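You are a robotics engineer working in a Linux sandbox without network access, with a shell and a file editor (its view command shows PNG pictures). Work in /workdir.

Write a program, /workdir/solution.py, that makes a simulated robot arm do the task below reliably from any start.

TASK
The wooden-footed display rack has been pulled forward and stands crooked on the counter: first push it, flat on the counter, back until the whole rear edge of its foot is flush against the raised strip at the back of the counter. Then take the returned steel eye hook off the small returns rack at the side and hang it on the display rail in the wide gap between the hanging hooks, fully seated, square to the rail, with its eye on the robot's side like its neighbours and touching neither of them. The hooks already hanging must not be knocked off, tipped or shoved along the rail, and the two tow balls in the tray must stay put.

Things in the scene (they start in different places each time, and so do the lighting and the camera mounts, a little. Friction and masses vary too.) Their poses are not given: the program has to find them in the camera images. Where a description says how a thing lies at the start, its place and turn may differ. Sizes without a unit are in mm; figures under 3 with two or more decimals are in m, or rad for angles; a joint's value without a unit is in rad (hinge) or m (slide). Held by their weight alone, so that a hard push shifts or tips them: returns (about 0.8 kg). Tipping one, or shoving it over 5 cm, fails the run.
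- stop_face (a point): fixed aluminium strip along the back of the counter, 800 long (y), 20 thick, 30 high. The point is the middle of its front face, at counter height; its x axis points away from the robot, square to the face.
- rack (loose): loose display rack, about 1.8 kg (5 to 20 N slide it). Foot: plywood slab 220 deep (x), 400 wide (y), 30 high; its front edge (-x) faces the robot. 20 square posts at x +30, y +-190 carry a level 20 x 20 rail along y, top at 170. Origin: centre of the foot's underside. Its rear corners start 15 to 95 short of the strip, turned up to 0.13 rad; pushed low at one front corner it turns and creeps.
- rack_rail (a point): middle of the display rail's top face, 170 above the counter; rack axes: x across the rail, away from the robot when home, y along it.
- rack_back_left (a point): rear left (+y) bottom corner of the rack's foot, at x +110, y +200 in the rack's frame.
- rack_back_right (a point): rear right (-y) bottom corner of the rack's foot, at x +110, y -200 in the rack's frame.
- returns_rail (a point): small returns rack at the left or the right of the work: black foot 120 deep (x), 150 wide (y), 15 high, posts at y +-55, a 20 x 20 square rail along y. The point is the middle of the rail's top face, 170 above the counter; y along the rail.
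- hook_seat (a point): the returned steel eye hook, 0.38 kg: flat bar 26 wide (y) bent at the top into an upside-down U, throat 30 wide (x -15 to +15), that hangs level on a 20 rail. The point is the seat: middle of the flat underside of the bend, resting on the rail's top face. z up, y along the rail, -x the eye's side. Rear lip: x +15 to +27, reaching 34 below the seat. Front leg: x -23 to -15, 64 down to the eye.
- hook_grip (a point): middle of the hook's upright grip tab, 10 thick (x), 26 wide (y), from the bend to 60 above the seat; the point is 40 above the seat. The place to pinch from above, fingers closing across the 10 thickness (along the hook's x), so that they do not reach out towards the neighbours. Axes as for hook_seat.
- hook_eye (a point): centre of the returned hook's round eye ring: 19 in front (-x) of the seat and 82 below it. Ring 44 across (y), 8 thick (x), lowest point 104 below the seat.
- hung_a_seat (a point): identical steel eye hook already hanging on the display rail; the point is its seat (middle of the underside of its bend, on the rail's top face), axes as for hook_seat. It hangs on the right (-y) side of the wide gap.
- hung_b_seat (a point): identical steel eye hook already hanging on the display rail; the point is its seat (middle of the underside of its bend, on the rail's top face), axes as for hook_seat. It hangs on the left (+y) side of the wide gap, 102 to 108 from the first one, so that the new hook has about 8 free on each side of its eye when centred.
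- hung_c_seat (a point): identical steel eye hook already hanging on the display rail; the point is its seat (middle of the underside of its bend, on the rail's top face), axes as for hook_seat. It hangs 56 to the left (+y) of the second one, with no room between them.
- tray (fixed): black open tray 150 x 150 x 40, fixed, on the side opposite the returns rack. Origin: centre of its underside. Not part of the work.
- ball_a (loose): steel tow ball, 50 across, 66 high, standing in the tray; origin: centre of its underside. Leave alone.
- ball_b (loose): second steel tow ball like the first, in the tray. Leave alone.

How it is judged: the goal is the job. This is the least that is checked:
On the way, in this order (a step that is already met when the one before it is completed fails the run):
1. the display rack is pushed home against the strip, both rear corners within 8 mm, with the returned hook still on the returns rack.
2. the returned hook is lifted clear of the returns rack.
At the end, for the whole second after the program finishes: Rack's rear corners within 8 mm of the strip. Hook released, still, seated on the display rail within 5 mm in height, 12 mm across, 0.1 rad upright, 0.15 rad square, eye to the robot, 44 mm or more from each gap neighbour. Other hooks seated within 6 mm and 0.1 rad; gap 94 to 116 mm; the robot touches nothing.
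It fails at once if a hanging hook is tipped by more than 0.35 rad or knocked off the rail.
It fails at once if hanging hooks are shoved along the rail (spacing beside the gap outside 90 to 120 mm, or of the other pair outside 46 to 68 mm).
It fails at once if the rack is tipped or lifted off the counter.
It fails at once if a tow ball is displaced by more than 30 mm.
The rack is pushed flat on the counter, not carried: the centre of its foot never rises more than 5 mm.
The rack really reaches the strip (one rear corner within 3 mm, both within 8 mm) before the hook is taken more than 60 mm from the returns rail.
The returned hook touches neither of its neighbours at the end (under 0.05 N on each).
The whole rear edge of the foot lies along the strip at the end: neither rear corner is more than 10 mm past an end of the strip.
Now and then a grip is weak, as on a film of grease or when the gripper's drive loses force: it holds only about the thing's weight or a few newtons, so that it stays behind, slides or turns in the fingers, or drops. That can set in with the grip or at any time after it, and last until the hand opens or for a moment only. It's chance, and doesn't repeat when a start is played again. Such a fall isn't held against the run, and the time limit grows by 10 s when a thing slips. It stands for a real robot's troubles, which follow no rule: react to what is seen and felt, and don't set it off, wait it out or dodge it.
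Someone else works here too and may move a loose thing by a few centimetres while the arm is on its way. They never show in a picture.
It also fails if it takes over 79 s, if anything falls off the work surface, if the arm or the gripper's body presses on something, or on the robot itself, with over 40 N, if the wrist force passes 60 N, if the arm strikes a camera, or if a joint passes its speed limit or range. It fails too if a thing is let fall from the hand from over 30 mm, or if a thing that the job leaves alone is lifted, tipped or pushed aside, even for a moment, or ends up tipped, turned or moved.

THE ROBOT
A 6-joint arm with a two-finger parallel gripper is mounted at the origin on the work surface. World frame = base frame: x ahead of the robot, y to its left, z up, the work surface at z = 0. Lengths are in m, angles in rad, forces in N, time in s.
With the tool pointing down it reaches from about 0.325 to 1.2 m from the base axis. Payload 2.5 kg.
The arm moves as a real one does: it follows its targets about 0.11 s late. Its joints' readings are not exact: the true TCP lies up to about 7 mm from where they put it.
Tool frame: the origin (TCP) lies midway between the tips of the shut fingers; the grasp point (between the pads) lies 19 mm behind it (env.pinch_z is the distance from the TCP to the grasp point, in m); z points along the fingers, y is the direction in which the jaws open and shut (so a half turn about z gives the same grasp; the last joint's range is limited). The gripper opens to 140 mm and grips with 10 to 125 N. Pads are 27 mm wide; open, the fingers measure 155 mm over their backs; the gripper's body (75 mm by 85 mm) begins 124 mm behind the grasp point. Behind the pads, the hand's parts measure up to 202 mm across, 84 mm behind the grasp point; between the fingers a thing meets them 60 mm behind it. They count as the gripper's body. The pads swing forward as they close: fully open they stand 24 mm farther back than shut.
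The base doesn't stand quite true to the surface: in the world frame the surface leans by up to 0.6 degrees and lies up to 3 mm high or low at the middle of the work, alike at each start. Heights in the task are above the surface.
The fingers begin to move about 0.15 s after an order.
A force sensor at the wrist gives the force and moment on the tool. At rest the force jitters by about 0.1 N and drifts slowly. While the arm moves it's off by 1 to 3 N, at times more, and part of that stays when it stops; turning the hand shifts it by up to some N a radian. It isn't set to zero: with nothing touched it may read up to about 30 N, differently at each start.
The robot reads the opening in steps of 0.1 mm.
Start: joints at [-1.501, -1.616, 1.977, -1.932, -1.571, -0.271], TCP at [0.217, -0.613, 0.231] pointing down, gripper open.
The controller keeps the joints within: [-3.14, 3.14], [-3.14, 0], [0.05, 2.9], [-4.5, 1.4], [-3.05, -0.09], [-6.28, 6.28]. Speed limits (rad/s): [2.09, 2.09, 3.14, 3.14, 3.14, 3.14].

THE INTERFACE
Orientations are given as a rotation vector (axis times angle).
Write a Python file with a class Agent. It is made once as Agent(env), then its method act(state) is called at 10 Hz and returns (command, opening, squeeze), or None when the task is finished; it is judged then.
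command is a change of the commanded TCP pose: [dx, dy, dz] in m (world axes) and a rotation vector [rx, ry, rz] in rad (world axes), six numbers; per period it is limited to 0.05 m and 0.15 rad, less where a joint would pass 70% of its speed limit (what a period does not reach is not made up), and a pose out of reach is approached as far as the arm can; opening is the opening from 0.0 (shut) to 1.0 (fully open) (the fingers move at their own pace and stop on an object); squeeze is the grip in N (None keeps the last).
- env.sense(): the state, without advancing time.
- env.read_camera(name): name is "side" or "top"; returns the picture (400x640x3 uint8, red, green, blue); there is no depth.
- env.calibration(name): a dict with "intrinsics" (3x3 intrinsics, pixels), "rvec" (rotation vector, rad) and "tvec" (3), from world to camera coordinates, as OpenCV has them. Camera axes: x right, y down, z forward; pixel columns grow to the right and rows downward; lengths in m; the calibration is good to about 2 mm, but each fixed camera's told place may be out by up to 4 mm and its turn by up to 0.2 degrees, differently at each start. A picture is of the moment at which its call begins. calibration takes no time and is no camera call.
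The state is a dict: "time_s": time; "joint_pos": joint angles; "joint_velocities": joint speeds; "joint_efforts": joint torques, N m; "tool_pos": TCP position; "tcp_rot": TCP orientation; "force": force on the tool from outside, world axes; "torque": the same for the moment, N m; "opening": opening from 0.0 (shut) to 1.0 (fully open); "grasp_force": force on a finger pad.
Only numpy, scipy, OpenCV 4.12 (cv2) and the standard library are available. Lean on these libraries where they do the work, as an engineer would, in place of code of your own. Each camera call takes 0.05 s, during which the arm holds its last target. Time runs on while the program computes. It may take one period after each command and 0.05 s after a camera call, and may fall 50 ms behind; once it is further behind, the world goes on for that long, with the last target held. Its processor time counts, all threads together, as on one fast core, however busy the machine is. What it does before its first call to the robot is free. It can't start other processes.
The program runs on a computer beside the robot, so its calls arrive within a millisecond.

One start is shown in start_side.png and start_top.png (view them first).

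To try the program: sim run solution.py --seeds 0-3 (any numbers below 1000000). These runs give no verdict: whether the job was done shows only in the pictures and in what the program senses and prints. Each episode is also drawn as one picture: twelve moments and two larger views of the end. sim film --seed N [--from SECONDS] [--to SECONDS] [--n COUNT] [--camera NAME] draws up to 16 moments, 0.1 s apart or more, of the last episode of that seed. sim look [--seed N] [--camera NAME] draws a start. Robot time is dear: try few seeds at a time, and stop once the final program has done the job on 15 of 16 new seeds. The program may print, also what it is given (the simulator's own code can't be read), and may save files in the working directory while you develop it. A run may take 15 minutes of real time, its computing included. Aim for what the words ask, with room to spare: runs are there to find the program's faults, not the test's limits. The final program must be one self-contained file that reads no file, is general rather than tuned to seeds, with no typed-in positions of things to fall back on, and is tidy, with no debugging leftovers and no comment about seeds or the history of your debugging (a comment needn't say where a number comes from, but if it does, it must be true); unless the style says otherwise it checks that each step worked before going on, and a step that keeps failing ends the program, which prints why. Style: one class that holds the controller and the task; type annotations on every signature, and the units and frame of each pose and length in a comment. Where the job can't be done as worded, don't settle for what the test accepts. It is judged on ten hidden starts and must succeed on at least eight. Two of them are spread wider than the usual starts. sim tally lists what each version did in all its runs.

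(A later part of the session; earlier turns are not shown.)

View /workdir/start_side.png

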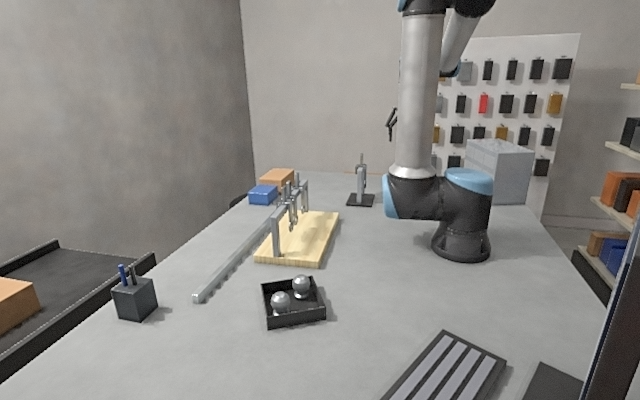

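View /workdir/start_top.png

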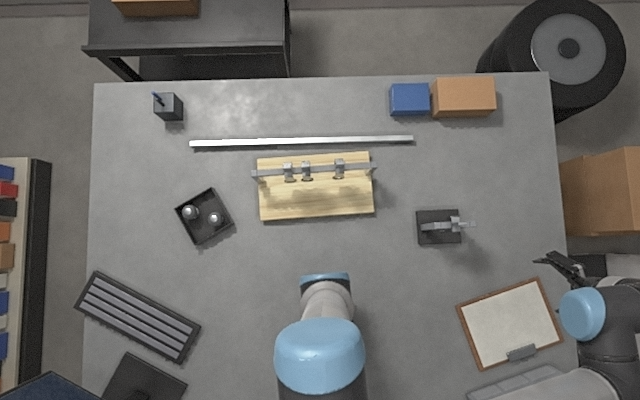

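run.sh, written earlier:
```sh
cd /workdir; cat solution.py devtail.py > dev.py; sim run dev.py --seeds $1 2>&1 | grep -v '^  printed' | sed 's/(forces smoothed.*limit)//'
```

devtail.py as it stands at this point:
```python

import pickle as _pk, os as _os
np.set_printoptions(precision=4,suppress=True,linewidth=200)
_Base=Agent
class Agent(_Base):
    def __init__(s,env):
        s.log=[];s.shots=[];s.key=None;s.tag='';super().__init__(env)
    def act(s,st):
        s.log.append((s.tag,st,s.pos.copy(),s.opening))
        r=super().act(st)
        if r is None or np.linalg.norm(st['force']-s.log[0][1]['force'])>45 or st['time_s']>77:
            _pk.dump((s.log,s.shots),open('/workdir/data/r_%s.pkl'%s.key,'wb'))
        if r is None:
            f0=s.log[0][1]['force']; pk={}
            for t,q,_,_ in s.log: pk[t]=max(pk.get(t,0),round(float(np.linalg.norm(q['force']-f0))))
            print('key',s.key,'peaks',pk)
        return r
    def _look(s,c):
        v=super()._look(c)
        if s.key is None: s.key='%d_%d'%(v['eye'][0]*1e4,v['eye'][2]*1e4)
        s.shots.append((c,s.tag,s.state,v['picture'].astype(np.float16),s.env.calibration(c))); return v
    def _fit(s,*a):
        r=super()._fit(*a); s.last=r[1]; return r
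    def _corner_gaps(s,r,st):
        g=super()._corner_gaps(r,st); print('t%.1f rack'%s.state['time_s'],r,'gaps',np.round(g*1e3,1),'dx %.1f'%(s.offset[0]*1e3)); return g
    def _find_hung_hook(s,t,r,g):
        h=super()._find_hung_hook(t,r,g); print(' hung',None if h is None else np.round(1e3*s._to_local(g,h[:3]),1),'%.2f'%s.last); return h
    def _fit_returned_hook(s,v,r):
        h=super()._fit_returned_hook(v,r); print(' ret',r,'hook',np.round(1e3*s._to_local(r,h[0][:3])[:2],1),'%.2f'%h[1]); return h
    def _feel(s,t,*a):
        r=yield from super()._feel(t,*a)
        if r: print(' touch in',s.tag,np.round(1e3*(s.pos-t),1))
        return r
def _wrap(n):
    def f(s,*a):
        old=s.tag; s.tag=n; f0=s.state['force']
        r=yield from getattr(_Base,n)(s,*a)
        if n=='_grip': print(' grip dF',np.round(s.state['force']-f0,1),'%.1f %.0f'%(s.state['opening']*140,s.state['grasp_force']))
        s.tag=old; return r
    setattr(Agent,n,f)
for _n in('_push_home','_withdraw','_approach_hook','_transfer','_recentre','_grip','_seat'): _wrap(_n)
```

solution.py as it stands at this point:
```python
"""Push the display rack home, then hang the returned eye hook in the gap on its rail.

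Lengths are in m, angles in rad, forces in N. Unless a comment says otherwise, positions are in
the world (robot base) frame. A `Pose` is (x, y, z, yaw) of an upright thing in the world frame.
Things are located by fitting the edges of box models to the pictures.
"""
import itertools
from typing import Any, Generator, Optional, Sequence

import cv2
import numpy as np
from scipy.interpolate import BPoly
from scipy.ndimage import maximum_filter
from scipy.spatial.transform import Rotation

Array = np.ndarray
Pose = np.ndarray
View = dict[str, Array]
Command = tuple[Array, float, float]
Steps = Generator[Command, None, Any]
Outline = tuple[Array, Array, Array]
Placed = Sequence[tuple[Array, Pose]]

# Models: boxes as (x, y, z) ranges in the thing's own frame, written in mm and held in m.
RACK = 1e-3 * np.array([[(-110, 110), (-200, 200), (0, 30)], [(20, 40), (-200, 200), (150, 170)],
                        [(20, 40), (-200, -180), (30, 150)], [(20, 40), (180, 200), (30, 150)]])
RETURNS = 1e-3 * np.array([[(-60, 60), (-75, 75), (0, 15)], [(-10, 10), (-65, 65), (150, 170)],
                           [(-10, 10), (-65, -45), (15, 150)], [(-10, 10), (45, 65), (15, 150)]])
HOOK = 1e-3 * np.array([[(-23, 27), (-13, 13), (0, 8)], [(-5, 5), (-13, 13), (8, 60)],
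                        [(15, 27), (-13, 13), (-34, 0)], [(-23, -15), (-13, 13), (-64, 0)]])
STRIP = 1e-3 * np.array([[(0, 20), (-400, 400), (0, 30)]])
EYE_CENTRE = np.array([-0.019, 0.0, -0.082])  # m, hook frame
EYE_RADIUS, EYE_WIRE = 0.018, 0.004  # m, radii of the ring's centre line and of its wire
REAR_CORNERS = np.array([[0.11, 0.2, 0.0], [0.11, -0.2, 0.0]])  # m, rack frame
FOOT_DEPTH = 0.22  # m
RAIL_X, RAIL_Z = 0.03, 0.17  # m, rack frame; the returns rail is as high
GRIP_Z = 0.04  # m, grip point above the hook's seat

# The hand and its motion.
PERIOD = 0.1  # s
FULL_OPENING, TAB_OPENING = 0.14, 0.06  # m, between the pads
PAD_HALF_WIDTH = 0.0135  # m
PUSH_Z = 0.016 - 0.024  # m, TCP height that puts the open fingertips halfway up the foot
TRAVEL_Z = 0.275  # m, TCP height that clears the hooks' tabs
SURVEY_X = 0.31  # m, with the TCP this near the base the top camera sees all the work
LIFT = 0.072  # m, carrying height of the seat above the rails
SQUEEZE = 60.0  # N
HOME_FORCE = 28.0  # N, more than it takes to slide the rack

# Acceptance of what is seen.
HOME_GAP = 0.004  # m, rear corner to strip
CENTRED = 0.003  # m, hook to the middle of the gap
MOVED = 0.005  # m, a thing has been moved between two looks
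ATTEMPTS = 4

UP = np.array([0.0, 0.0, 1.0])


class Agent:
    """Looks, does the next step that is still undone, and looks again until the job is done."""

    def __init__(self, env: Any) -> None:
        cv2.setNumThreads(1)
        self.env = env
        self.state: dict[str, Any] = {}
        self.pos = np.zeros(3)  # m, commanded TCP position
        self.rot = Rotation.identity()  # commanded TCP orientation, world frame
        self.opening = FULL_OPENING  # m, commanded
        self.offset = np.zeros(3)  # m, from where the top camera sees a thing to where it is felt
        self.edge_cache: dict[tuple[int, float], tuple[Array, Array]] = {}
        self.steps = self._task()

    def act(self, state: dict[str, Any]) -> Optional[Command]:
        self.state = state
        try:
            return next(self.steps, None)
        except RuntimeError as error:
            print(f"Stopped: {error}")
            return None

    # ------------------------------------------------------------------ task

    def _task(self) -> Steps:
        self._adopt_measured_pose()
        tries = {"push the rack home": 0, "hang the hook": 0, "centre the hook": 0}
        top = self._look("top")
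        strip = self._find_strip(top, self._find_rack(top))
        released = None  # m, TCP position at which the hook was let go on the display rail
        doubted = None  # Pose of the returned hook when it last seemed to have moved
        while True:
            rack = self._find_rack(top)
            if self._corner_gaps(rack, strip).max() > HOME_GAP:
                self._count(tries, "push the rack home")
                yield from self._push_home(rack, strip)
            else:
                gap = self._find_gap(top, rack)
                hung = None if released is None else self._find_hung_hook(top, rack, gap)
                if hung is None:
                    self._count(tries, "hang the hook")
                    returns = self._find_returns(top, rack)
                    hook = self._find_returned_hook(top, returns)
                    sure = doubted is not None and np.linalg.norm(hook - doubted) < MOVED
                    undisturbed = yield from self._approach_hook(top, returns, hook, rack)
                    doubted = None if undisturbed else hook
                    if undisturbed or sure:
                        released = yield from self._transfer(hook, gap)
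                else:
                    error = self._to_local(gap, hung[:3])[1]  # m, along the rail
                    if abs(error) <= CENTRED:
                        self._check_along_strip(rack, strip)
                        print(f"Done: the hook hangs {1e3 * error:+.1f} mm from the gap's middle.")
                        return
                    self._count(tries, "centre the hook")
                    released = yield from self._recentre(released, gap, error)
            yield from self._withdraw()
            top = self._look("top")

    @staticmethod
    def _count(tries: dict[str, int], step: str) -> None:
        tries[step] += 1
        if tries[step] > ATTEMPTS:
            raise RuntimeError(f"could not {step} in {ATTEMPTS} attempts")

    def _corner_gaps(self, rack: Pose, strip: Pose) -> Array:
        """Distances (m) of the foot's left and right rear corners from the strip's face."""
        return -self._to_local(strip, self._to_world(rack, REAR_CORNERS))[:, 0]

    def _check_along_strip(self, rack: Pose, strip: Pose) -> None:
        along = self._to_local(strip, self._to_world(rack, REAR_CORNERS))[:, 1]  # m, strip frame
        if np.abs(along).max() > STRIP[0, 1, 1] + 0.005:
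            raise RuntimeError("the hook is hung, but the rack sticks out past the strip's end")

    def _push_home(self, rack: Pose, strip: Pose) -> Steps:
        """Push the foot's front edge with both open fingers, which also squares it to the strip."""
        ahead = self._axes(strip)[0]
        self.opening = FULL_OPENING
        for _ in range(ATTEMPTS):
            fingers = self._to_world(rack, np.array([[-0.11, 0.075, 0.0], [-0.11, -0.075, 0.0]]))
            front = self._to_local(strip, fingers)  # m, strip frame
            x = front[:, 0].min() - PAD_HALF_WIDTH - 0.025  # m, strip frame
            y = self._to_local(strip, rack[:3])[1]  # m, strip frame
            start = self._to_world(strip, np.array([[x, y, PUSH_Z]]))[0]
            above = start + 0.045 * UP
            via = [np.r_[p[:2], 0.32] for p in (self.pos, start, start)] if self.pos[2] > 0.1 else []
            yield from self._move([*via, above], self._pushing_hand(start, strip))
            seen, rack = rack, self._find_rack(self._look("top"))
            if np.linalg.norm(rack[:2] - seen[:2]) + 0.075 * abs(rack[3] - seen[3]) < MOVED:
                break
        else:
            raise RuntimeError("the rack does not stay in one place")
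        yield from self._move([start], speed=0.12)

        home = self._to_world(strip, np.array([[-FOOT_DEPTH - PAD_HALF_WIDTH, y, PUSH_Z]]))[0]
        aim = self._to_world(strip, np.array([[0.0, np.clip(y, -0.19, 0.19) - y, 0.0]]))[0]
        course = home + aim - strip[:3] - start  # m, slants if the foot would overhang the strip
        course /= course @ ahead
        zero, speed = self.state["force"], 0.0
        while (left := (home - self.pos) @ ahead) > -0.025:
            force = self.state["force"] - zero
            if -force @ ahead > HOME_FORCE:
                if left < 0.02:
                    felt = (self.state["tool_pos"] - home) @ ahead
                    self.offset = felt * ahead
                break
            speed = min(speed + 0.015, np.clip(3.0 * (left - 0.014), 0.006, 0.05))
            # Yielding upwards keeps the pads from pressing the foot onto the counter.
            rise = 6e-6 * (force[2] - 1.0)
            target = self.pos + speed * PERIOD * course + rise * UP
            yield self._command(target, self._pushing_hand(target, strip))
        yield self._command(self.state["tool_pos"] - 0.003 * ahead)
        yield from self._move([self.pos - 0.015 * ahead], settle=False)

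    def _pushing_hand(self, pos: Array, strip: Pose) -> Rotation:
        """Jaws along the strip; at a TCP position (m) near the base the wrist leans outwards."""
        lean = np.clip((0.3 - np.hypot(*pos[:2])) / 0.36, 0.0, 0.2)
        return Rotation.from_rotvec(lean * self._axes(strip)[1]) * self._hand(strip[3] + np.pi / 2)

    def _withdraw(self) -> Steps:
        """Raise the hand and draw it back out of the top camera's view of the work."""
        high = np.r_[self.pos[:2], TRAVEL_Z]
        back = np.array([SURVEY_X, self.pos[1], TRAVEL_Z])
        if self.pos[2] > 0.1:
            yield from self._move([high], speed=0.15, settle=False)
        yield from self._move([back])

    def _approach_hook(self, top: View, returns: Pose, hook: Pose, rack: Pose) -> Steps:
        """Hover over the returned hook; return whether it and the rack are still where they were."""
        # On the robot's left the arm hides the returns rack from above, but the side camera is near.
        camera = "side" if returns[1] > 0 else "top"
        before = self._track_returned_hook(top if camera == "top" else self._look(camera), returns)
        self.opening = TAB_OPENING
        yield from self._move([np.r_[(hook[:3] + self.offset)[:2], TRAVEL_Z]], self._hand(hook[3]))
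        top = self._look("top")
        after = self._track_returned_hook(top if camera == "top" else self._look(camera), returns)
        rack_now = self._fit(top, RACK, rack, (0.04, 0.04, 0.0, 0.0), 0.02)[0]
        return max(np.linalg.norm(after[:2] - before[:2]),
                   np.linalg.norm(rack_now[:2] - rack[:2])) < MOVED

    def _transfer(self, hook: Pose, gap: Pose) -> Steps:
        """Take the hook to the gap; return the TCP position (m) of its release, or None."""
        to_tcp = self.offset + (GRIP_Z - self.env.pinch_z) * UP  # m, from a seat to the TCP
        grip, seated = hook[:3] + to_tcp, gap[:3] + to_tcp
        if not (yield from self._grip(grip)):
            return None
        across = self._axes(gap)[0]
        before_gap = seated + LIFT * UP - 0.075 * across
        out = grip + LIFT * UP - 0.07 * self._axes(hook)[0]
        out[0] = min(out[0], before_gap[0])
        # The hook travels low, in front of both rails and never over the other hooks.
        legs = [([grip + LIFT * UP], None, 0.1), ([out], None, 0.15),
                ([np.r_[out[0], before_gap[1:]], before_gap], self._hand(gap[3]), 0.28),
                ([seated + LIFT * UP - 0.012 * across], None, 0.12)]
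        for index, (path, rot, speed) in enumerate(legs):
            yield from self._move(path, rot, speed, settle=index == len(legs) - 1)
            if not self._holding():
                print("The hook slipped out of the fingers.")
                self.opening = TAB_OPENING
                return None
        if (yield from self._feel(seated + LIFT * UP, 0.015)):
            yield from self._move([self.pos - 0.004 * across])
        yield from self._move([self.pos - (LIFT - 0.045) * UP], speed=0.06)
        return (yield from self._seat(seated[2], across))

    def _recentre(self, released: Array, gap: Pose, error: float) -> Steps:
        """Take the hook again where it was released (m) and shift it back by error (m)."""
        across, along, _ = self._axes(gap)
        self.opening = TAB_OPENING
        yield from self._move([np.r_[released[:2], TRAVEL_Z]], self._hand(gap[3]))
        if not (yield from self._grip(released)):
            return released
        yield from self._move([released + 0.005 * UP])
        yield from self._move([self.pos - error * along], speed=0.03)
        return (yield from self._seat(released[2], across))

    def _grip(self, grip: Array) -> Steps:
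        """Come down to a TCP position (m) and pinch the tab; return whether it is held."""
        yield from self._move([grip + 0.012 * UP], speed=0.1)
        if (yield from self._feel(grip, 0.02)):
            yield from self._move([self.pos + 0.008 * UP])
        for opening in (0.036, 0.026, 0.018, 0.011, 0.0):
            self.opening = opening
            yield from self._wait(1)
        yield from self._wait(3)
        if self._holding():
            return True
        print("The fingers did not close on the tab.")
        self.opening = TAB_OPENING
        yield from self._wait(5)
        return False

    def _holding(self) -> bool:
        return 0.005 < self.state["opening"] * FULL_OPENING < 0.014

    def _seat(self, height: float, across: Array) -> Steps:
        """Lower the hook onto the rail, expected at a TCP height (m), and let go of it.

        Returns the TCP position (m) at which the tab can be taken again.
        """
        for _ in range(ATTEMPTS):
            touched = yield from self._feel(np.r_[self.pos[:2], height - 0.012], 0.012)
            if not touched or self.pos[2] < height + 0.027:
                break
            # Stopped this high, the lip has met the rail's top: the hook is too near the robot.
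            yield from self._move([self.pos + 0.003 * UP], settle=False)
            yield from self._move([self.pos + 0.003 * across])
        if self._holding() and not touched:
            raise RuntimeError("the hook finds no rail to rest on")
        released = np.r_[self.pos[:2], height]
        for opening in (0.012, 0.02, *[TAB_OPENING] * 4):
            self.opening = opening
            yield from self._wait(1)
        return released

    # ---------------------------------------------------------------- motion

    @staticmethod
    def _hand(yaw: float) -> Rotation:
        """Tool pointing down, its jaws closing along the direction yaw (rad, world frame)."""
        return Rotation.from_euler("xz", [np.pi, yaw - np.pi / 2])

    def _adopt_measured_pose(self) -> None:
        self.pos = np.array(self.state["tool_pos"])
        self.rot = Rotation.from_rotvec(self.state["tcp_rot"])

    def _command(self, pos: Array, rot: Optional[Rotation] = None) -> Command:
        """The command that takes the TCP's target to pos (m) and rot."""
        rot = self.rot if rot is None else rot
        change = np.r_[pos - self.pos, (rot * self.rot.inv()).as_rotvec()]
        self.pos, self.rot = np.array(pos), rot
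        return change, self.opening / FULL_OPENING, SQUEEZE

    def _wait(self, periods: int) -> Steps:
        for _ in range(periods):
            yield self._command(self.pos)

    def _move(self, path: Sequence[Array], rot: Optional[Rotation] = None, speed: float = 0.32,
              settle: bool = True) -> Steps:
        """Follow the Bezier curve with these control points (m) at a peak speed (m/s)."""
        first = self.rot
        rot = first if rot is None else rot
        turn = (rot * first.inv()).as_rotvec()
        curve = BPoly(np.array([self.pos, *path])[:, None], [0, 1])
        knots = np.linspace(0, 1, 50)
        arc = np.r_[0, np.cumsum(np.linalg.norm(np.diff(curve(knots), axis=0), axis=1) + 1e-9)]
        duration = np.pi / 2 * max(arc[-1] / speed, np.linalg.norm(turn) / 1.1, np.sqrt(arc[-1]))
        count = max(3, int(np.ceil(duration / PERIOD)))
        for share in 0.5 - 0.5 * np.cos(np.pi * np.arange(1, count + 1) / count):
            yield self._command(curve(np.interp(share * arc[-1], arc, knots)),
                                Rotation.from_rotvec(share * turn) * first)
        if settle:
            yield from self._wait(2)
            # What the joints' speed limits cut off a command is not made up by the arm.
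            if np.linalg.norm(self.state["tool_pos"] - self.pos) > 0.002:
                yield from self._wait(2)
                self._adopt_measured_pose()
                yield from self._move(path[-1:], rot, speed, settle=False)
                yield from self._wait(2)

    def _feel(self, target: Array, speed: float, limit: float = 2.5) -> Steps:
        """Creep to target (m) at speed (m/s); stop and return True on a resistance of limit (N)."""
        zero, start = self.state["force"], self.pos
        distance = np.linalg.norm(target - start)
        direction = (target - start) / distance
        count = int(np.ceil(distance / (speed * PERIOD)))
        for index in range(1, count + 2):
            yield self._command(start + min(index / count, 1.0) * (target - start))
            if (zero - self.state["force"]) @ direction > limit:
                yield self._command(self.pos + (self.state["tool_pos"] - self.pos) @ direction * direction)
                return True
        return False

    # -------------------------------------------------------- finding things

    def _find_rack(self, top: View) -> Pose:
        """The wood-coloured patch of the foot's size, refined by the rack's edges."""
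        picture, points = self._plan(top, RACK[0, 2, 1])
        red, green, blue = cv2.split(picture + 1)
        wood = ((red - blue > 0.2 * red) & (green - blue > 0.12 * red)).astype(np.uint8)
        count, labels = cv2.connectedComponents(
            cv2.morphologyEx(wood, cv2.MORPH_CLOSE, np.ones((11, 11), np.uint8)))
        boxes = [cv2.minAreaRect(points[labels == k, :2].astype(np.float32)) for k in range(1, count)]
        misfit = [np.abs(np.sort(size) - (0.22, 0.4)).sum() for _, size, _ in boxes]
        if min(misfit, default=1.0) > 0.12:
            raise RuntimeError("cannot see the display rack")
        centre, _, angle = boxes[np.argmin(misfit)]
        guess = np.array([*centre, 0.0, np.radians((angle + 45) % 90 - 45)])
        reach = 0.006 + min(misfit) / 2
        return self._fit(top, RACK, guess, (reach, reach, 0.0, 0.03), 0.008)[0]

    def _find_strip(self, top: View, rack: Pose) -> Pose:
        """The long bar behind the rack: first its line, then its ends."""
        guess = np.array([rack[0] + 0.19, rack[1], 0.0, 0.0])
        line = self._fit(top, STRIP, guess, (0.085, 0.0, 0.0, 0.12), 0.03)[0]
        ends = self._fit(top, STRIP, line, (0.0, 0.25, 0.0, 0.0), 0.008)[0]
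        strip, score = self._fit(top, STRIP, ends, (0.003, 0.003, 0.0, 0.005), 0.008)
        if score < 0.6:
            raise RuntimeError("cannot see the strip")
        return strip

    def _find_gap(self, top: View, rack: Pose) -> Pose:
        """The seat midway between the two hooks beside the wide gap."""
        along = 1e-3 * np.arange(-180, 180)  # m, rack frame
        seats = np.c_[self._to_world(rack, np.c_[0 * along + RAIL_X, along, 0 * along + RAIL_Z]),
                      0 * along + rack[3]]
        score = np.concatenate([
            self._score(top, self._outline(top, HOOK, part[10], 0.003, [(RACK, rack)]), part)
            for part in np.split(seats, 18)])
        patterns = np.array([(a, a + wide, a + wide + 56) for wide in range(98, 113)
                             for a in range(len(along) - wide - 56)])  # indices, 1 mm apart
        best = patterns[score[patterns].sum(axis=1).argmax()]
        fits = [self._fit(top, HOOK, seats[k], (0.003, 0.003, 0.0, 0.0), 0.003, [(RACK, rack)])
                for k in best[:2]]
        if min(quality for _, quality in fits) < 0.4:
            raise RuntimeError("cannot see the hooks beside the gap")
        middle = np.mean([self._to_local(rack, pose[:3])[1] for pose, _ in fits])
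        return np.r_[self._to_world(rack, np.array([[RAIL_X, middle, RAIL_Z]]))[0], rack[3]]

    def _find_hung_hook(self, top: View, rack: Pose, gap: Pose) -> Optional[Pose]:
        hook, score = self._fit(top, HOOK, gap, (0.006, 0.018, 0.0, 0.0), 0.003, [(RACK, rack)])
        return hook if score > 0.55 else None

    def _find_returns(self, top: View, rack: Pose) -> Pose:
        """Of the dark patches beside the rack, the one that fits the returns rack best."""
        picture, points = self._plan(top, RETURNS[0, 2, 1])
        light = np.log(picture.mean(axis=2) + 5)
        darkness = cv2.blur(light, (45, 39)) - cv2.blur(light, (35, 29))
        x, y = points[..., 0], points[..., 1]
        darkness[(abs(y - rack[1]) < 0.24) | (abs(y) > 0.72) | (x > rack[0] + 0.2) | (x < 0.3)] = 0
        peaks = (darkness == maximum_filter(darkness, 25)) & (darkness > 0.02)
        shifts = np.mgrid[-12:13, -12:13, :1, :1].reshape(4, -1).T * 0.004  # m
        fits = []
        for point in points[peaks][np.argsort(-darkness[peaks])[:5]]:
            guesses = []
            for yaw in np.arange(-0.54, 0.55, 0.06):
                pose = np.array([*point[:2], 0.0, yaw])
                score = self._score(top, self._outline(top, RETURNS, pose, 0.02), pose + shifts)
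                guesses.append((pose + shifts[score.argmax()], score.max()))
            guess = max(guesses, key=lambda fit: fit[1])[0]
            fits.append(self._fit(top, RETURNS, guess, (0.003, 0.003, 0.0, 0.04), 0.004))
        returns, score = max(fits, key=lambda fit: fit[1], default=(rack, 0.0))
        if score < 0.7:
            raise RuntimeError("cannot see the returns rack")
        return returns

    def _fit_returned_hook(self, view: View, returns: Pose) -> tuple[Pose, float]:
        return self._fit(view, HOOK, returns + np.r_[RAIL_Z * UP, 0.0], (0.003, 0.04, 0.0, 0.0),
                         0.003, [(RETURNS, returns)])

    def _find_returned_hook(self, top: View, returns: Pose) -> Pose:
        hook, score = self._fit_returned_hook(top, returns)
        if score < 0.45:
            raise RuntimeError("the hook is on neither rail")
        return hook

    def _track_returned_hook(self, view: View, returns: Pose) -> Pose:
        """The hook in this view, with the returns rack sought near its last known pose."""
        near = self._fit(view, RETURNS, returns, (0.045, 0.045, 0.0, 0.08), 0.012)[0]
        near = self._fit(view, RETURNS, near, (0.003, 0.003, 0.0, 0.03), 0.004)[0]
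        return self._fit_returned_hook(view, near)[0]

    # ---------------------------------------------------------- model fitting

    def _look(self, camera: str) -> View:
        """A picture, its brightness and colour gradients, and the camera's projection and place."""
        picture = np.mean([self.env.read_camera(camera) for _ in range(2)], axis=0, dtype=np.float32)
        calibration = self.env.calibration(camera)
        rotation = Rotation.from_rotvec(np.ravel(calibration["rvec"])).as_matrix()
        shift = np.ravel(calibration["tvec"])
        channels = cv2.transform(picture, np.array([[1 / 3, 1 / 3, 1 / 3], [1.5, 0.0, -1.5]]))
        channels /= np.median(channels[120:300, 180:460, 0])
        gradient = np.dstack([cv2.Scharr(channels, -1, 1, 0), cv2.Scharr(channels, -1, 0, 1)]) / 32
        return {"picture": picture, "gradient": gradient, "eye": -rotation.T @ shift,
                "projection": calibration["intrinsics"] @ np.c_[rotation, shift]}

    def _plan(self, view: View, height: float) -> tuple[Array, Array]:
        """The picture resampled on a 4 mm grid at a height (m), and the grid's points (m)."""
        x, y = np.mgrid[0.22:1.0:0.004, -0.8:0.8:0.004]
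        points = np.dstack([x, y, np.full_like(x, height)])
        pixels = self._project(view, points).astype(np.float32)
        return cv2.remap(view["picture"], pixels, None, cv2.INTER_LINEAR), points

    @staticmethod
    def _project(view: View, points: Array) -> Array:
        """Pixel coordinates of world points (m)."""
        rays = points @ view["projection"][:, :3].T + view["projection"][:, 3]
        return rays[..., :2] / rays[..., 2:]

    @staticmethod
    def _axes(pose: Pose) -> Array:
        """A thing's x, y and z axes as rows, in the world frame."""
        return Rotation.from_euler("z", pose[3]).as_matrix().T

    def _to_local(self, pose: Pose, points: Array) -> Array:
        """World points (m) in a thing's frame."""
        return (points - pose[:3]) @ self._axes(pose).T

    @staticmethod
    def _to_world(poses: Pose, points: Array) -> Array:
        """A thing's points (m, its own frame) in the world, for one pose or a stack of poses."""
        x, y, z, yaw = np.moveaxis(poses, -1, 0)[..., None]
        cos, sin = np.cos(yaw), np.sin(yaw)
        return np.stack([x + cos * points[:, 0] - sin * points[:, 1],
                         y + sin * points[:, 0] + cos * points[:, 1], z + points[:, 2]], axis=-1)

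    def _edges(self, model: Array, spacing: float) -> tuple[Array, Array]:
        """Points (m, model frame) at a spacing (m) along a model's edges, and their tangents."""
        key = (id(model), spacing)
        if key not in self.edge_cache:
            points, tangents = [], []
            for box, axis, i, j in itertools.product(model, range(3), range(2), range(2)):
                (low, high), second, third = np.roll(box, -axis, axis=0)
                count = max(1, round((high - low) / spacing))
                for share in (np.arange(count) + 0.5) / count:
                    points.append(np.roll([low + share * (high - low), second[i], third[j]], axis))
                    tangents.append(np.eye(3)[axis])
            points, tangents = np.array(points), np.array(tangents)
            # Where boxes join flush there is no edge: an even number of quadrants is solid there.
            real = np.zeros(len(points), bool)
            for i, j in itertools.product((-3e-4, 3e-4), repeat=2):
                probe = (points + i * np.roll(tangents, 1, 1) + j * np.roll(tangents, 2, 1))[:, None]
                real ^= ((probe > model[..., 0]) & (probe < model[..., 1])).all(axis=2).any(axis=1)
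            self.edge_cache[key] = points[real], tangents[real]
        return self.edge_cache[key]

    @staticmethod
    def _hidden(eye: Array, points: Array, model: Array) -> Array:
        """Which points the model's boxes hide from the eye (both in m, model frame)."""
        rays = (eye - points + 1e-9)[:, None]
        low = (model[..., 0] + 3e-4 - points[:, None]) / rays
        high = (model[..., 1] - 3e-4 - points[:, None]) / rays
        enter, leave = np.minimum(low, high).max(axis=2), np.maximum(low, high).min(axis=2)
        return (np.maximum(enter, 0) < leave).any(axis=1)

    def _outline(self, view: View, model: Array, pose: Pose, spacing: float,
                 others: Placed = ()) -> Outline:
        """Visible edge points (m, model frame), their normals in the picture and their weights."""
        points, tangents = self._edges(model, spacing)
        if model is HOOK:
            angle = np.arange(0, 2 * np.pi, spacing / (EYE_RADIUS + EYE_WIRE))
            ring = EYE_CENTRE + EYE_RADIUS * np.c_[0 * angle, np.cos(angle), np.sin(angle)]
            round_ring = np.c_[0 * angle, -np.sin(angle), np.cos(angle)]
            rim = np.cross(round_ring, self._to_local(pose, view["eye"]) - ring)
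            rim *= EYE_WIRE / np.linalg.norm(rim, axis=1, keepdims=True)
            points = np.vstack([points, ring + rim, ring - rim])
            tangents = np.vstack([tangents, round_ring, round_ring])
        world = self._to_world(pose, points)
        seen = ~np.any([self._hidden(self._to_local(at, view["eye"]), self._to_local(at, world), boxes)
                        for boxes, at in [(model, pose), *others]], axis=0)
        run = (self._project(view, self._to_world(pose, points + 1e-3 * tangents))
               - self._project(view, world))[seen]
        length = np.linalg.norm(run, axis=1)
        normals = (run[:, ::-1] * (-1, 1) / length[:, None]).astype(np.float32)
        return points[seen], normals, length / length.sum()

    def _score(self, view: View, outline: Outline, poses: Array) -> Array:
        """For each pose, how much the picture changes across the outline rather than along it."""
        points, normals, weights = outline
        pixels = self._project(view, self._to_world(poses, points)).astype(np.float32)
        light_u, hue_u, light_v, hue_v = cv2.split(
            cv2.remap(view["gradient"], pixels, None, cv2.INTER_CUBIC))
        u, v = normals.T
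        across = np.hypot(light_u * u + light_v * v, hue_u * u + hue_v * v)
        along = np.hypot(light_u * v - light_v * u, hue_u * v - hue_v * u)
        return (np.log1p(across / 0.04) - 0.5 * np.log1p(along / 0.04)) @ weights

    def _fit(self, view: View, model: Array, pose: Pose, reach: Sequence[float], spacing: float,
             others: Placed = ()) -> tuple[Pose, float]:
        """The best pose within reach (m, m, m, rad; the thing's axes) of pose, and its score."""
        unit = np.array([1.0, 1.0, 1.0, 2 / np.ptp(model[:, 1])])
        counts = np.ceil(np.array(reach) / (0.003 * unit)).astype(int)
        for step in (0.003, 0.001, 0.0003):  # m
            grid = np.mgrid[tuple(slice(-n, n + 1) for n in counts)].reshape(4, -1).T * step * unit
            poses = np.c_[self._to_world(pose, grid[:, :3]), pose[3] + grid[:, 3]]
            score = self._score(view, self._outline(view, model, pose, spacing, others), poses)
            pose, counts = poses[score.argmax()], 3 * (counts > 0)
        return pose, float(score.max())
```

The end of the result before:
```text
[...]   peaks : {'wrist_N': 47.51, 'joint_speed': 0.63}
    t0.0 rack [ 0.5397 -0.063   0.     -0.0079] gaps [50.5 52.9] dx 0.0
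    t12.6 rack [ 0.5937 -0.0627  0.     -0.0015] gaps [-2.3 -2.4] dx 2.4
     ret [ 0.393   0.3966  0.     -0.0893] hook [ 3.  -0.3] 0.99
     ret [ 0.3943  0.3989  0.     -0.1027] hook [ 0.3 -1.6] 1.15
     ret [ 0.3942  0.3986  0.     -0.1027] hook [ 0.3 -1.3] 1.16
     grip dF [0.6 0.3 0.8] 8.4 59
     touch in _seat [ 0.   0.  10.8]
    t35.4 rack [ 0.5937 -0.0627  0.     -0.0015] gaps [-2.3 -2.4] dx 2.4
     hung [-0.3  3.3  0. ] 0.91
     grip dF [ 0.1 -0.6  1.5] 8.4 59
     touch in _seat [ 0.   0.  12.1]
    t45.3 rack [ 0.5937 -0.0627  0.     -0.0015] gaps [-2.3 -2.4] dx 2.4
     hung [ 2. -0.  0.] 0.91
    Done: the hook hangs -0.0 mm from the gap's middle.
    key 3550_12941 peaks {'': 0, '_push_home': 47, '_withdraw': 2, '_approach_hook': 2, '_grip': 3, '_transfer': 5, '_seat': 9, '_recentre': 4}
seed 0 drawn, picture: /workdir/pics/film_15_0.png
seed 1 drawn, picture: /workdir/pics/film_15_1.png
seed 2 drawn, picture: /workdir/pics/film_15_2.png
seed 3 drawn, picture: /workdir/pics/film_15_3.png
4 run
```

```bash
cd /workdir; cat > an.py <<'E'
import pickle,numpy as np,cv2
from solution import *
np.set_printoptions(precision=4,suppress=True,linewidth=200)
class Env:
    def read_camera(s,c): return s.im
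    def calibration(s,c): return s.cal
e=Env();A=Agent(e)
def view(im,cal): e.im=np.asarray(im,np.float32);e.cal=cal; return A._look('x')
E
cat > a1.py <<'E'
from an import *
for i in range(8):
    d=pickle.load(open(f'data/s{i}.pkl','rb')); v=view(np.mean(d['top'],0),d['top_cal'])
    r=A._find_rack(v); s=A._find_strip(v,r)
    out=[]
    for sg in(1,-1):
        ys=np.arange(.38,.42,.0002)*sg
        P=A._to_world(s,np.array([[x,y,.03] for y in ys for x in(.006,.01,.014)])); g=cv2.remap(v['gradient'],A._project(v,P).astype(np.float32)[None],None,cv2.INTER_CUBIC)[0,:,0].reshape(-1,3).mean(1)
        out.append(ys[abs(g).argmax()])
    # straightness
    xs=[]
    for y in np.linspace(-.35,.35,7):
        X=np.arange(.012,.028,.0002); P=A._to_world(s,np.array([[x,y+k,.03] for x in X for k in np.linspace(-.04,.04,20)])); g=cv2.remap(v['gradient'],A._project(v,P).astype(np.float32)[None],None,cv2.INTER_CUBIC)[0,:,2].reshape(-1,20).mean(1)
        xs.append(X[abs(g).argmax()])
    print(i,s,'len',out[0]-out[1],'rack z',A._fit(v,RACK,r,(.004,.003,.015,0),.008)[0][2],np.array(xs)*1e3)
for k in('3471_12670','3418_12929'):
    log,_=pickle.load(open(f'data/r_{k}.pkl','rb'))
    L=[l for l in log if l[0]=='_push_home']; f0=L[60][1]['force']; F=np.array([np.r_[l[1]['time_s'],1e3*l[1]['tool_pos'],1e3*(l[2]-l[1]['tool_pos']),l[1]['force']-log[0][1]['force']] for l in L])
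    j=F[:,7].argmin(); print(np.round(F[[*range(j-45,j-6,4),*range(j-6,j+3)]],1))
E
python3 a1.py
```

```text
0 [ 0.7042 -0.038   0.     -0.0007] len 0.7955999999999961 rack z -0.009600000000000001 [18.8 19.4 20.  20.4 20.2 19.4 19.8]
1 [0.6753 0.1178 0.     0.0007] len 0.7955999999999961 rack z -0.0057 [19.2 19.8 20.  20.  21.  21.  21.6]
2 [ 0.6301 -0.0795  0.     -0.0007] len 0.7971999999999959 rack z -0.0069 [19.8 20.4 19.8 19.2 19.8 19.2 19.6]
3 [ 0.7014 -0.023   0.     -0.0017] len 0.796199999999996 rack z -0.0099 [19.2 18.  18.8 19.2 19.4 20.  21. ]
4 [ 0.7333 -0.0309  0.     -0.005 ] len 0.7933999999999963 rack z -0.0066 [20.4 19.8 19.8 20.2 19.6 20.2 20.2]
5 [ 0.6981 -0.0611  0.     -0.005 ] len 0.7945999999999962 rack z -0.014599999999999998 [19.  19.6 20.  19.  18.8 19.  19.2]
6 [0.6812 0.0842 0.     0.0025] len 0.796199999999996 rack z -0.0069 [20.4 19.8 20.8 20.8 20.4 20.4 21. ]
7 [0.6188 0.1017 0.     0.0022] len 0.7955999999999961 rack z -0.0114 [20.2 20.8 21.2 21.2 21.6 21.4 20.4]
[[  6.1 396.7  -6.2  -8.    5.2   0.   -0.   -2.5  -0.7   0.1]
 [  6.5 415.9  -6.   -8.3   6.   -0.2   0.4 -12.   -1.2   4.7]
 [  6.9 435.9  -6.1  -8.2   6.   -0.2   0.4 -11.6  -1.2   5.5]
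 [  7.3 450.7  -6.1  -8.    2.5  -0.1   0.3 -11.2  -1.1   5.6]
 [  7.7 454.7  -6.1  -8.    1.4  -0.2   0.4 -11.3  -1.2   4.6]
 [  8.1 457.1  -6.   -7.9   1.5  -0.2   0.4 -10.8  -1.    3.6]
 [  8.5 459.4  -6.   -7.9   1.5  -0.2   0.5 -10.7  -1.1   2.7]
 [  8.9 461.8  -6.   -7.9   1.5  -0.2   0.5 -10.8  -1.2   2.1]
 [  9.3 464.2  -6.   -7.9   1.6  -0.2   0.5 -10.7  -1.3   2. ]
 [  9.7 466.6  -6.   -7.8   1.6  -0.2   0.5 -10.6  -1.3   1.8]
 [ 10.  468.4  -6.   -7.8   1.6  -0.2   0.5 -10.6  -1.2   1.7]
 [ 10.1 469.   -6.   -7.8   1.6  -0.2   0.5 -10.6  -1.3   1.8]
 [ 10.2 469.6  -6.   -7.8   1.6  -0.3   0.5 -10.6  -1.2   1.6]
 [ 10.3 470.2  -6.   -7.8   1.6  -0.2   0.5 -10.6  -1.4   1.8]
 [ 10.4 470.5  -6.   -7.9   1.8  -0.3   0.6 -19.5   1.1  12.7]
 [ 10.5 470.8  -5.9  -7.9   2.2  -0.3   0.7 -27.3   3.1  21.7]
 [ 10.6 470.9  -5.9  -8.    2.6  -0.3   0.9 -37.7   3.4  33.7]
 [ 10.7 470.6  -6.   -7.9  -2.6   0.   -0.  -13.9   1.4   9.8]
 [ 10.8 468.2  -6.   -7.8  -4.    0.1  -0.2  -2.9  -1.6   0.1]]
[[  5.4 301.8 -70.1  -8.    1.2  -0.    0.   -0.4   0.8  -0.1]
 [  5.8 315.4 -70.2  -8.    5.2   0.   -0.1  -0.1   0.3   0.4]
 [  6.2 334.9 -70.4  -8.    5.6   0.3   0.   -9.   -1.6   5.4]
 [  6.6 354.9 -70.5  -7.9   5.7   0.3   0.1  -8.9  -2.2   5.2]
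 [  7.  373.3 -70.3  -7.9   3.4   0.1   0.2 -10.1   0.3   8.1]
 [  7.4 379.9 -70.2  -7.8   1.3  -0.    0.2 -10.1   0.5   6.8]
 [  7.8 382.3 -70.1  -7.8   1.3  -0.1   0.3  -9.6   0.4   4.8]
 [  8.2 384.7 -70.1  -7.7   1.3  -0.1   0.3  -9.2   0.2   3.6]
 [  8.6 387.  -70.   -7.7   1.4  -0.2   0.4  -8.8   0.4   2.6]
 [  9.  389.4 -70.   -7.7   1.4  -0.2   0.4  -8.6   0.3   2.4]
 [  9.3 391.2 -70.   -7.7   1.4  -0.2   0.4  -8.5   0.4   2. ]
 [  9.4 391.8 -70.   -7.7   1.4  -0.2   0.4  -8.7   0.5   2.2]
 [  9.5 392.4 -70.   -7.7   1.4  -0.2   0.4  -8.6   0.5   2.1]
 [  9.6 393.  -70.   -7.7   1.4  -0.2   0.4  -8.7   0.3   2. ]
 [  9.7 393.6 -70.   -7.7   1.4  -0.2   0.4 -11.1   1.6   4.6]
 [  9.8 393.8 -70.   -7.7   1.8  -0.2   0.5 -22.    4.9  19.7]
 [  9.9 394.  -69.9  -7.8   2.2  -0.3   0.7 -31.9   6.9  30.3]
 [ 10.  393.7 -70.   -7.7  -2.6   0.   -0.   -9.8   3.5   9.4]
 [ 10.1 391.2 -70.   -7.7  -4.    0.1  -0.1  -0.    0.3   0.1]]
```

```bash
cd /workdir; python3 - <<'E'
s=open('solution.py').read()
def rep(a,b):
    global s
    assert s.count(a)==1,a
    s=s.replace(a,b)
rep('''HOME_FORCE = 28.0  # N, more than it takes to slide the rack
''','')
rep('''        zero, speed = self.state["force"], 0.0
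''','''        zero, speed, loads = self.state["force"], 0.0, []
''')
rep('''            if -force @ ahead > HOME_FORCE:
                if left < 0.02:
                    felt = (self.state["tool_pos"] - home) @ ahead
                    self.offset = felt * ahead
                break
            speed = min(speed + 0.015, np.clip(3.0 * (left - 0.014), 0.006, 0.05))
            # Yielding upwards keeps the pads from pressing the foot onto the counter.
            rise = 6e-6 * (force[2] - 1.0)
''','''            load = -force @ ahead
            if load > 3.0:
                loads.append(load)
            sliding = np.median(loads) if len(loads) > 5 else 14.0  # N
            if load > min(1.5 * sliding + 8.0, 34.0):
                if left < 0.02:
                    self.offset = (self.state["tool_pos"] - home) @ ahead * ahead
                break
            speed = min(speed + 0.015, np.clip(3.0 * (left - 0.014), 0.006, 0.05))
            if left < 0.016 and load > sliding + 4.0:
                speed = 0.0015
            # Yielding upwards keeps the pads from pressing the foot onto the counter.
            rise = 1e-5 * (force[2] - 1.0)
''')
rep('''        top = self._look("top")
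        strip = self._find_strip(top, self._find_rack(top))
''','''        top = self._look("top")
        self.zoom["top"] = self._measure_zoom(top, self._find_strip(top, self._find_rack(top)))
        top = self._look("top")
        strip = self._find_strip(top, self._find_rack(top))
''')
rep('''        self.edge_cache:''','''        self.zoom = {"top": 1.0, "side": 1.0}  # corrections of the cameras' focal lengths
        self.edge_cache:''')
rep('''"projection": calibration["intrinsics"] @ np.c_[rotation, shift]}''','''"projection": calibration["intrinsics"] * (zoom, zoom, 1) @ np.c_[rotation, shift]}''')
rep('''        shift = np.ravel(calibration["tvec"])
''','''        shift, zoom = np.ravel(calibration["tvec"]), self.zoom[camera]
''')
rep('''    def _find_gap(''','''    def _measure_zoom(self, top: View, strip: Pose) -> float:
        """The strip's length in the picture over its true length."""
        points, normals, weights = self._outline(top, STRIP, strip, 0.003)
        shifts = np.arange(-0.008, 0.008, 0.0002)  # m, along the strip
        poses = strip + np.outer(shifts, np.r_[self._axes(strip)[1], 0.0])
        ends = []
        for y in STRIP[0, 1]:
            end = np.isclose(points[:, 1:], (y, STRIP[0, 2, 1])).all(axis=1)
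            score = self._score(top, (points[end], normals[end], weights[end]), poses)
            ends.append(y + shifts[score.argmax()])
        return float(np.clip(np.ptp(ends) / np.ptp(STRIP[0, 1]), 0.99, 1.01))

    def _find_gap(''')
rep('''- 0.012 * across], None, 0.12)]''','''- 0.004 * across], None, 0.12)]''')
rep('''        if (yield from self._feel(seated + LIFT * UP, 0.015)):
            yield from self._move([self.pos - 0.004 * across])
''','''        # With the front leg against the rail, the throat is half its play off centre.
        touched = yield from self._feel(self.pos + 0.016 * across, 0.008, 1.5)
        yield from self._move([self.pos - (0.005 if touched else 0.012) * across], settle=False)
''')
open('solution.py','w').write(s)
E
sed -i "s/A._look('x')/A._look('top')/" an.py
sed -i "s/print('key',s.key,/print('key',s.key,'zoom %.4f'%s.zoom['top'],/" devtail.py
bash run.sh 4-9
```

```text
seed 4: ran (37.73 s, 1.43 s of it while the program computed)
  peaks : {'wrist_N': 26.44, 'joint_speed': 0.35}
    t0.0 rack [ 0.5589 -0.0233  0.      0.0768] gaps [82.4 49.7] dx 0.0
    t14.3 rack [ 0.625  -0.0326  0.     -0.0065] gaps [-0.7 -0.1] dx 6.2
     ret [ 0.5662 -0.3541  0.      0.0427] hook [ 0.  -1.3] 0.90
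     ret [ 0.5662 -0.3541  0.      0.044 ] hook [-0.  -1.3] 0.90
     ret [ 0.5668 -0.3537  0.      0.056 ] hook [-0.7 -2.3] 0.67
     grip dF [-0.5 -0.7  1. ] 8.3 59
     touch in _transfer [-7.4  0.   0. ]
     touch in _seat [ 0.   0.  13.3]
    t36.2 rack [ 0.625  -0.0327  0.     -0.0065] gaps [-0.7 -0.1] dx 6.2
     hung [ 3.  -0.4  0. ] 0.81
    Done: the hook hangs -0.4 mm from the gap's middle.
    key 3327_12939 zoom 0.9938 peaks {'': 0, '_push_home': 26, '_withdraw': 3, '_approach_hook': 3, '_grip': 2, '_transfer': 5, '_seat': 10}
seed 5: ran (39.24 s, 1.44 s of it while the program computed)
  peaks : {'wrist_N': 23.03, 'joint_speed': 0.6}
    t0.0 rack [ 0.5287 -0.1094  0.     -0.027 ] gaps [55.8 64.9] dx 0.0
    t13.0 rack [ 0.591  -0.1073  0.     -0.005 ] gaps [-2.1 -1.8] dx 3.6
     ret [ 0.4395  0.4503  0.     -0.2133] hook [ 2.7 -5.6] 1.45
     ret [ 0.4408  0.453   0.     -0.2053] hook [ 1.3 -8. ] 1.03
     ret [ 0.4408  0.453   0.     -0.2093] hook [ 1.3 -7.9] 0.93
     grip dF [-0.   0.5  1.8] 8.4 59
     touch in _transfer [-8.9  0.   0. ]
     touch in _seat [0.  0.  9.9]
    t37.8 rack [ 0.591  -0.1073  0.     -0.005 ] gaps [-2.1 -1.8] dx 3.6
     hung [-0. -1.  0.] 0.74
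    Done: the hook hangs -1.0 mm from the gap's middle.
    key 3410_12811 zoom 0.9948 peaks {'': 0, '_push_home': 24, '_withdraw': 2, '_approach_hook': 3, '_grip': 2, '_transfer': 5, '_seat': 11}
seed 6: ran (37.61 s, 1.41 s of it while the program computed)
  peaks : {'wrist_N': 31.17, 'joint_speed': 0.46}
    t0.0 rack [0.514  0.1324 0.     0.0493] gaps [67.2 48.5] dx 0.0
    t14.3 rack [0.5726 0.1287 0.     0.008 ] gaps [ 0.2 -2. ] dx 5.3
     ret [ 0.518   0.4445  0.     -0.0293] hook [ -0.7 -11.6] 0.95
     ret [ 0.5204  0.4488  0.     -0.0293] hook [ -0.7 -11.7] 1.16
     ret [ 0.5204  0.4484  0.     -0.0347] hook [ -0.4 -11.9] 1.09
     grip dF [0.7 0.3 1.3] 8.6 59
     touch in _transfer [-9.2 -0.1  0. ]
     touch in _seat [ 0.   0.  10.6]
    t36.1 rack [0.5723 0.1286 0.     0.0065] gaps [ 0.2 -1.4] dx 5.3
     hung [1. 3. 0.] 0.71
    Done: the hook hangs +3.0 mm from the gap's middle.
    key 3691_12820 zoom 0.9973 peaks {'': 0, '_push_home': 33, '_withdraw': 3, '_approach_hook': 3, '_grip': 3, '_transfer': 5, '_seat': 7}
seed 7: ran (44.52 s, 2.42 s of it while the program computed)
  peaks : {'wrist_N': 29.83, 'joint_speed': 0.52}
    t0.0 rack [ 0.4477  0.0814  0.     -0.1286] gaps [39.9 91.9] dx 0.0
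    t13.3 rack [0.51   0.0973 0.     0.005 ] gaps [3.3 2. ] dx 0.8
     ret [0.4316 0.4802 0.     0.2493] hook [ 0.  -0.3] 0.62
     ret [0.4335 0.4851 0.     0.2227] hook [ 1.3 -0.3] 1.00
     ret [0.434  0.4842 0.     0.2267] hook [1.  0.3] 0.97
     grip dF [0.5 0.1 1.8] 8.6 60
    The hook slipped out of the fingers.
    t22.5 rack [0.5103 0.097  0.     0.005 ] gaps [3.  1.7] dx 0.8
     ret [0.4316 0.4803 0.     0.2493] hook [-3.4 -0.4] 0.62
     ret [0.4354 0.4842 0.     0.2493] hook [-6.   0.3] 1.04
     ret [0.4346 0.4862 0.     0.2493] hook [-5.7 -1.6] 1.02
     grip dF [0.8 0.4 1.5] 8.4 61
     touch in _transfer [-6.5 -0.   0. ]
     touch in _seat [ 0.   0.  10.1]
    t43.0 rack [0.51   0.0978 0.     0.0045] gaps [3.2 2.1] dx 0.8
     hung [-1.3 -0.   0. ] 1.04
    Done: the hook hangs -0.0 mm from the gap's middle.
    key 3294_12732 zoom 0.9968 peaks {'': 0, '_push_home': 30, '_withdraw': 2, '_approach_hook': 3, '_grip': 4, '_transfer': 5, '_seat': 15}
seed 8: ran (36.92 s, 1.32 s of it while the program computed)
  peaks : {'wrist_N': 23.36, 'joint_speed': 0.34}
    t0.0 rack [ 0.5659 -0.0237  0.     -0.0202] gaps [44.3 50.4] dx 0.0
    t12.9 rack [ 0.6143 -0.0223  0.     -0.0035] gaps [-0.7 -1.3] dx 2.0
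     ret [ 0.4813 -0.4959  0.      0.0813] hook [-3.3 -5.3] 0.91
     ret [ 0.4813 -0.4961  0.      0.0813] hook [-3.3 -5. ] 0.91
     ret [ 0.4807 -0.4961  0.      0.0733] hook [-2.7 -5.3] 0.88
     grip dF [-0.2 -0.7  1.4] 8.3 59
     touch in _transfer [-8.4  0.   0. ]
     touch in _seat [ 0.   0.  13.4]
    t35.4 rack [ 0.6143 -0.0226  0.     -0.0035] gaps [-0.7 -1.3] dx 2.0
     hung [ 0.3 -0.7  0. ] 1.02
    Done: the hook hangs -0.7 mm from the gap's middle.
    key 3630_12840 zoom 0.9965 peaks {'': 0, '_push_home': 22, '_withdraw': 4, '_approach_hook': 3, '_grip': 1, '_transfer': 5, '_seat': 11}
seed 9: ran (35.66 s, 1.26 s of it while the program computed)
  peaks : {'wrist_N': 23.33, 'joint_speed': 0.37}
    t0.0 rack [0.5643 0.0406 0.     0.091 ] gaps [65.8 29.1] dx 0.0
    t12.6 rack [0.6127 0.03   0.     0.0015] gaps [-0.9 -1.8] dx -1.6
     ret [ 0.3831 -0.3128  0.      0.116 ] hook [2. 6.] 0.83
     ret [ 0.3831 -0.3128  0.      0.116 ] hook [2. 6.] 0.83
     ret [ 0.3829 -0.3115  0.      0.112 ] hook [3.7 7.3] 0.80
     grip dF [-2.  -0.2  2.9] 8.3 59
     touch in _transfer [-9.5 -0.   0. ]
     touch in _seat [ 0.   0.  14.2]
    t34.2 rack [0.6127 0.03   0.     0.0015] gaps [-0.9 -1.8] dx -1.6
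     hung [ 0.3 -0.3  0. ] 0.77
    Done: the hook hangs -0.3 mm from the gap's middle.
    key 3401_12934 zoom 0.9973 peaks {'': 0, '_push_home': 24, '_withdraw': 3, '_approach_hook': 2, '_grip': 4, '_transfer': 5, '_seat': 7}
seed 4 drawn, picture: /workdir/pics/film_21_4.png
seed 5 drawn, picture: /workdir/pics/film_21_5.png
seed 6 drawn, picture: /workdir/pics/film_21_6.png
seed 7 drawn, picture: /workdir/pics/film_21_7.png
seed 8 drawn, picture: /workdir/pics/film_21_8.png
seed 9 drawn, picture: /workdir/pics/film_21_9.png
6 run
```

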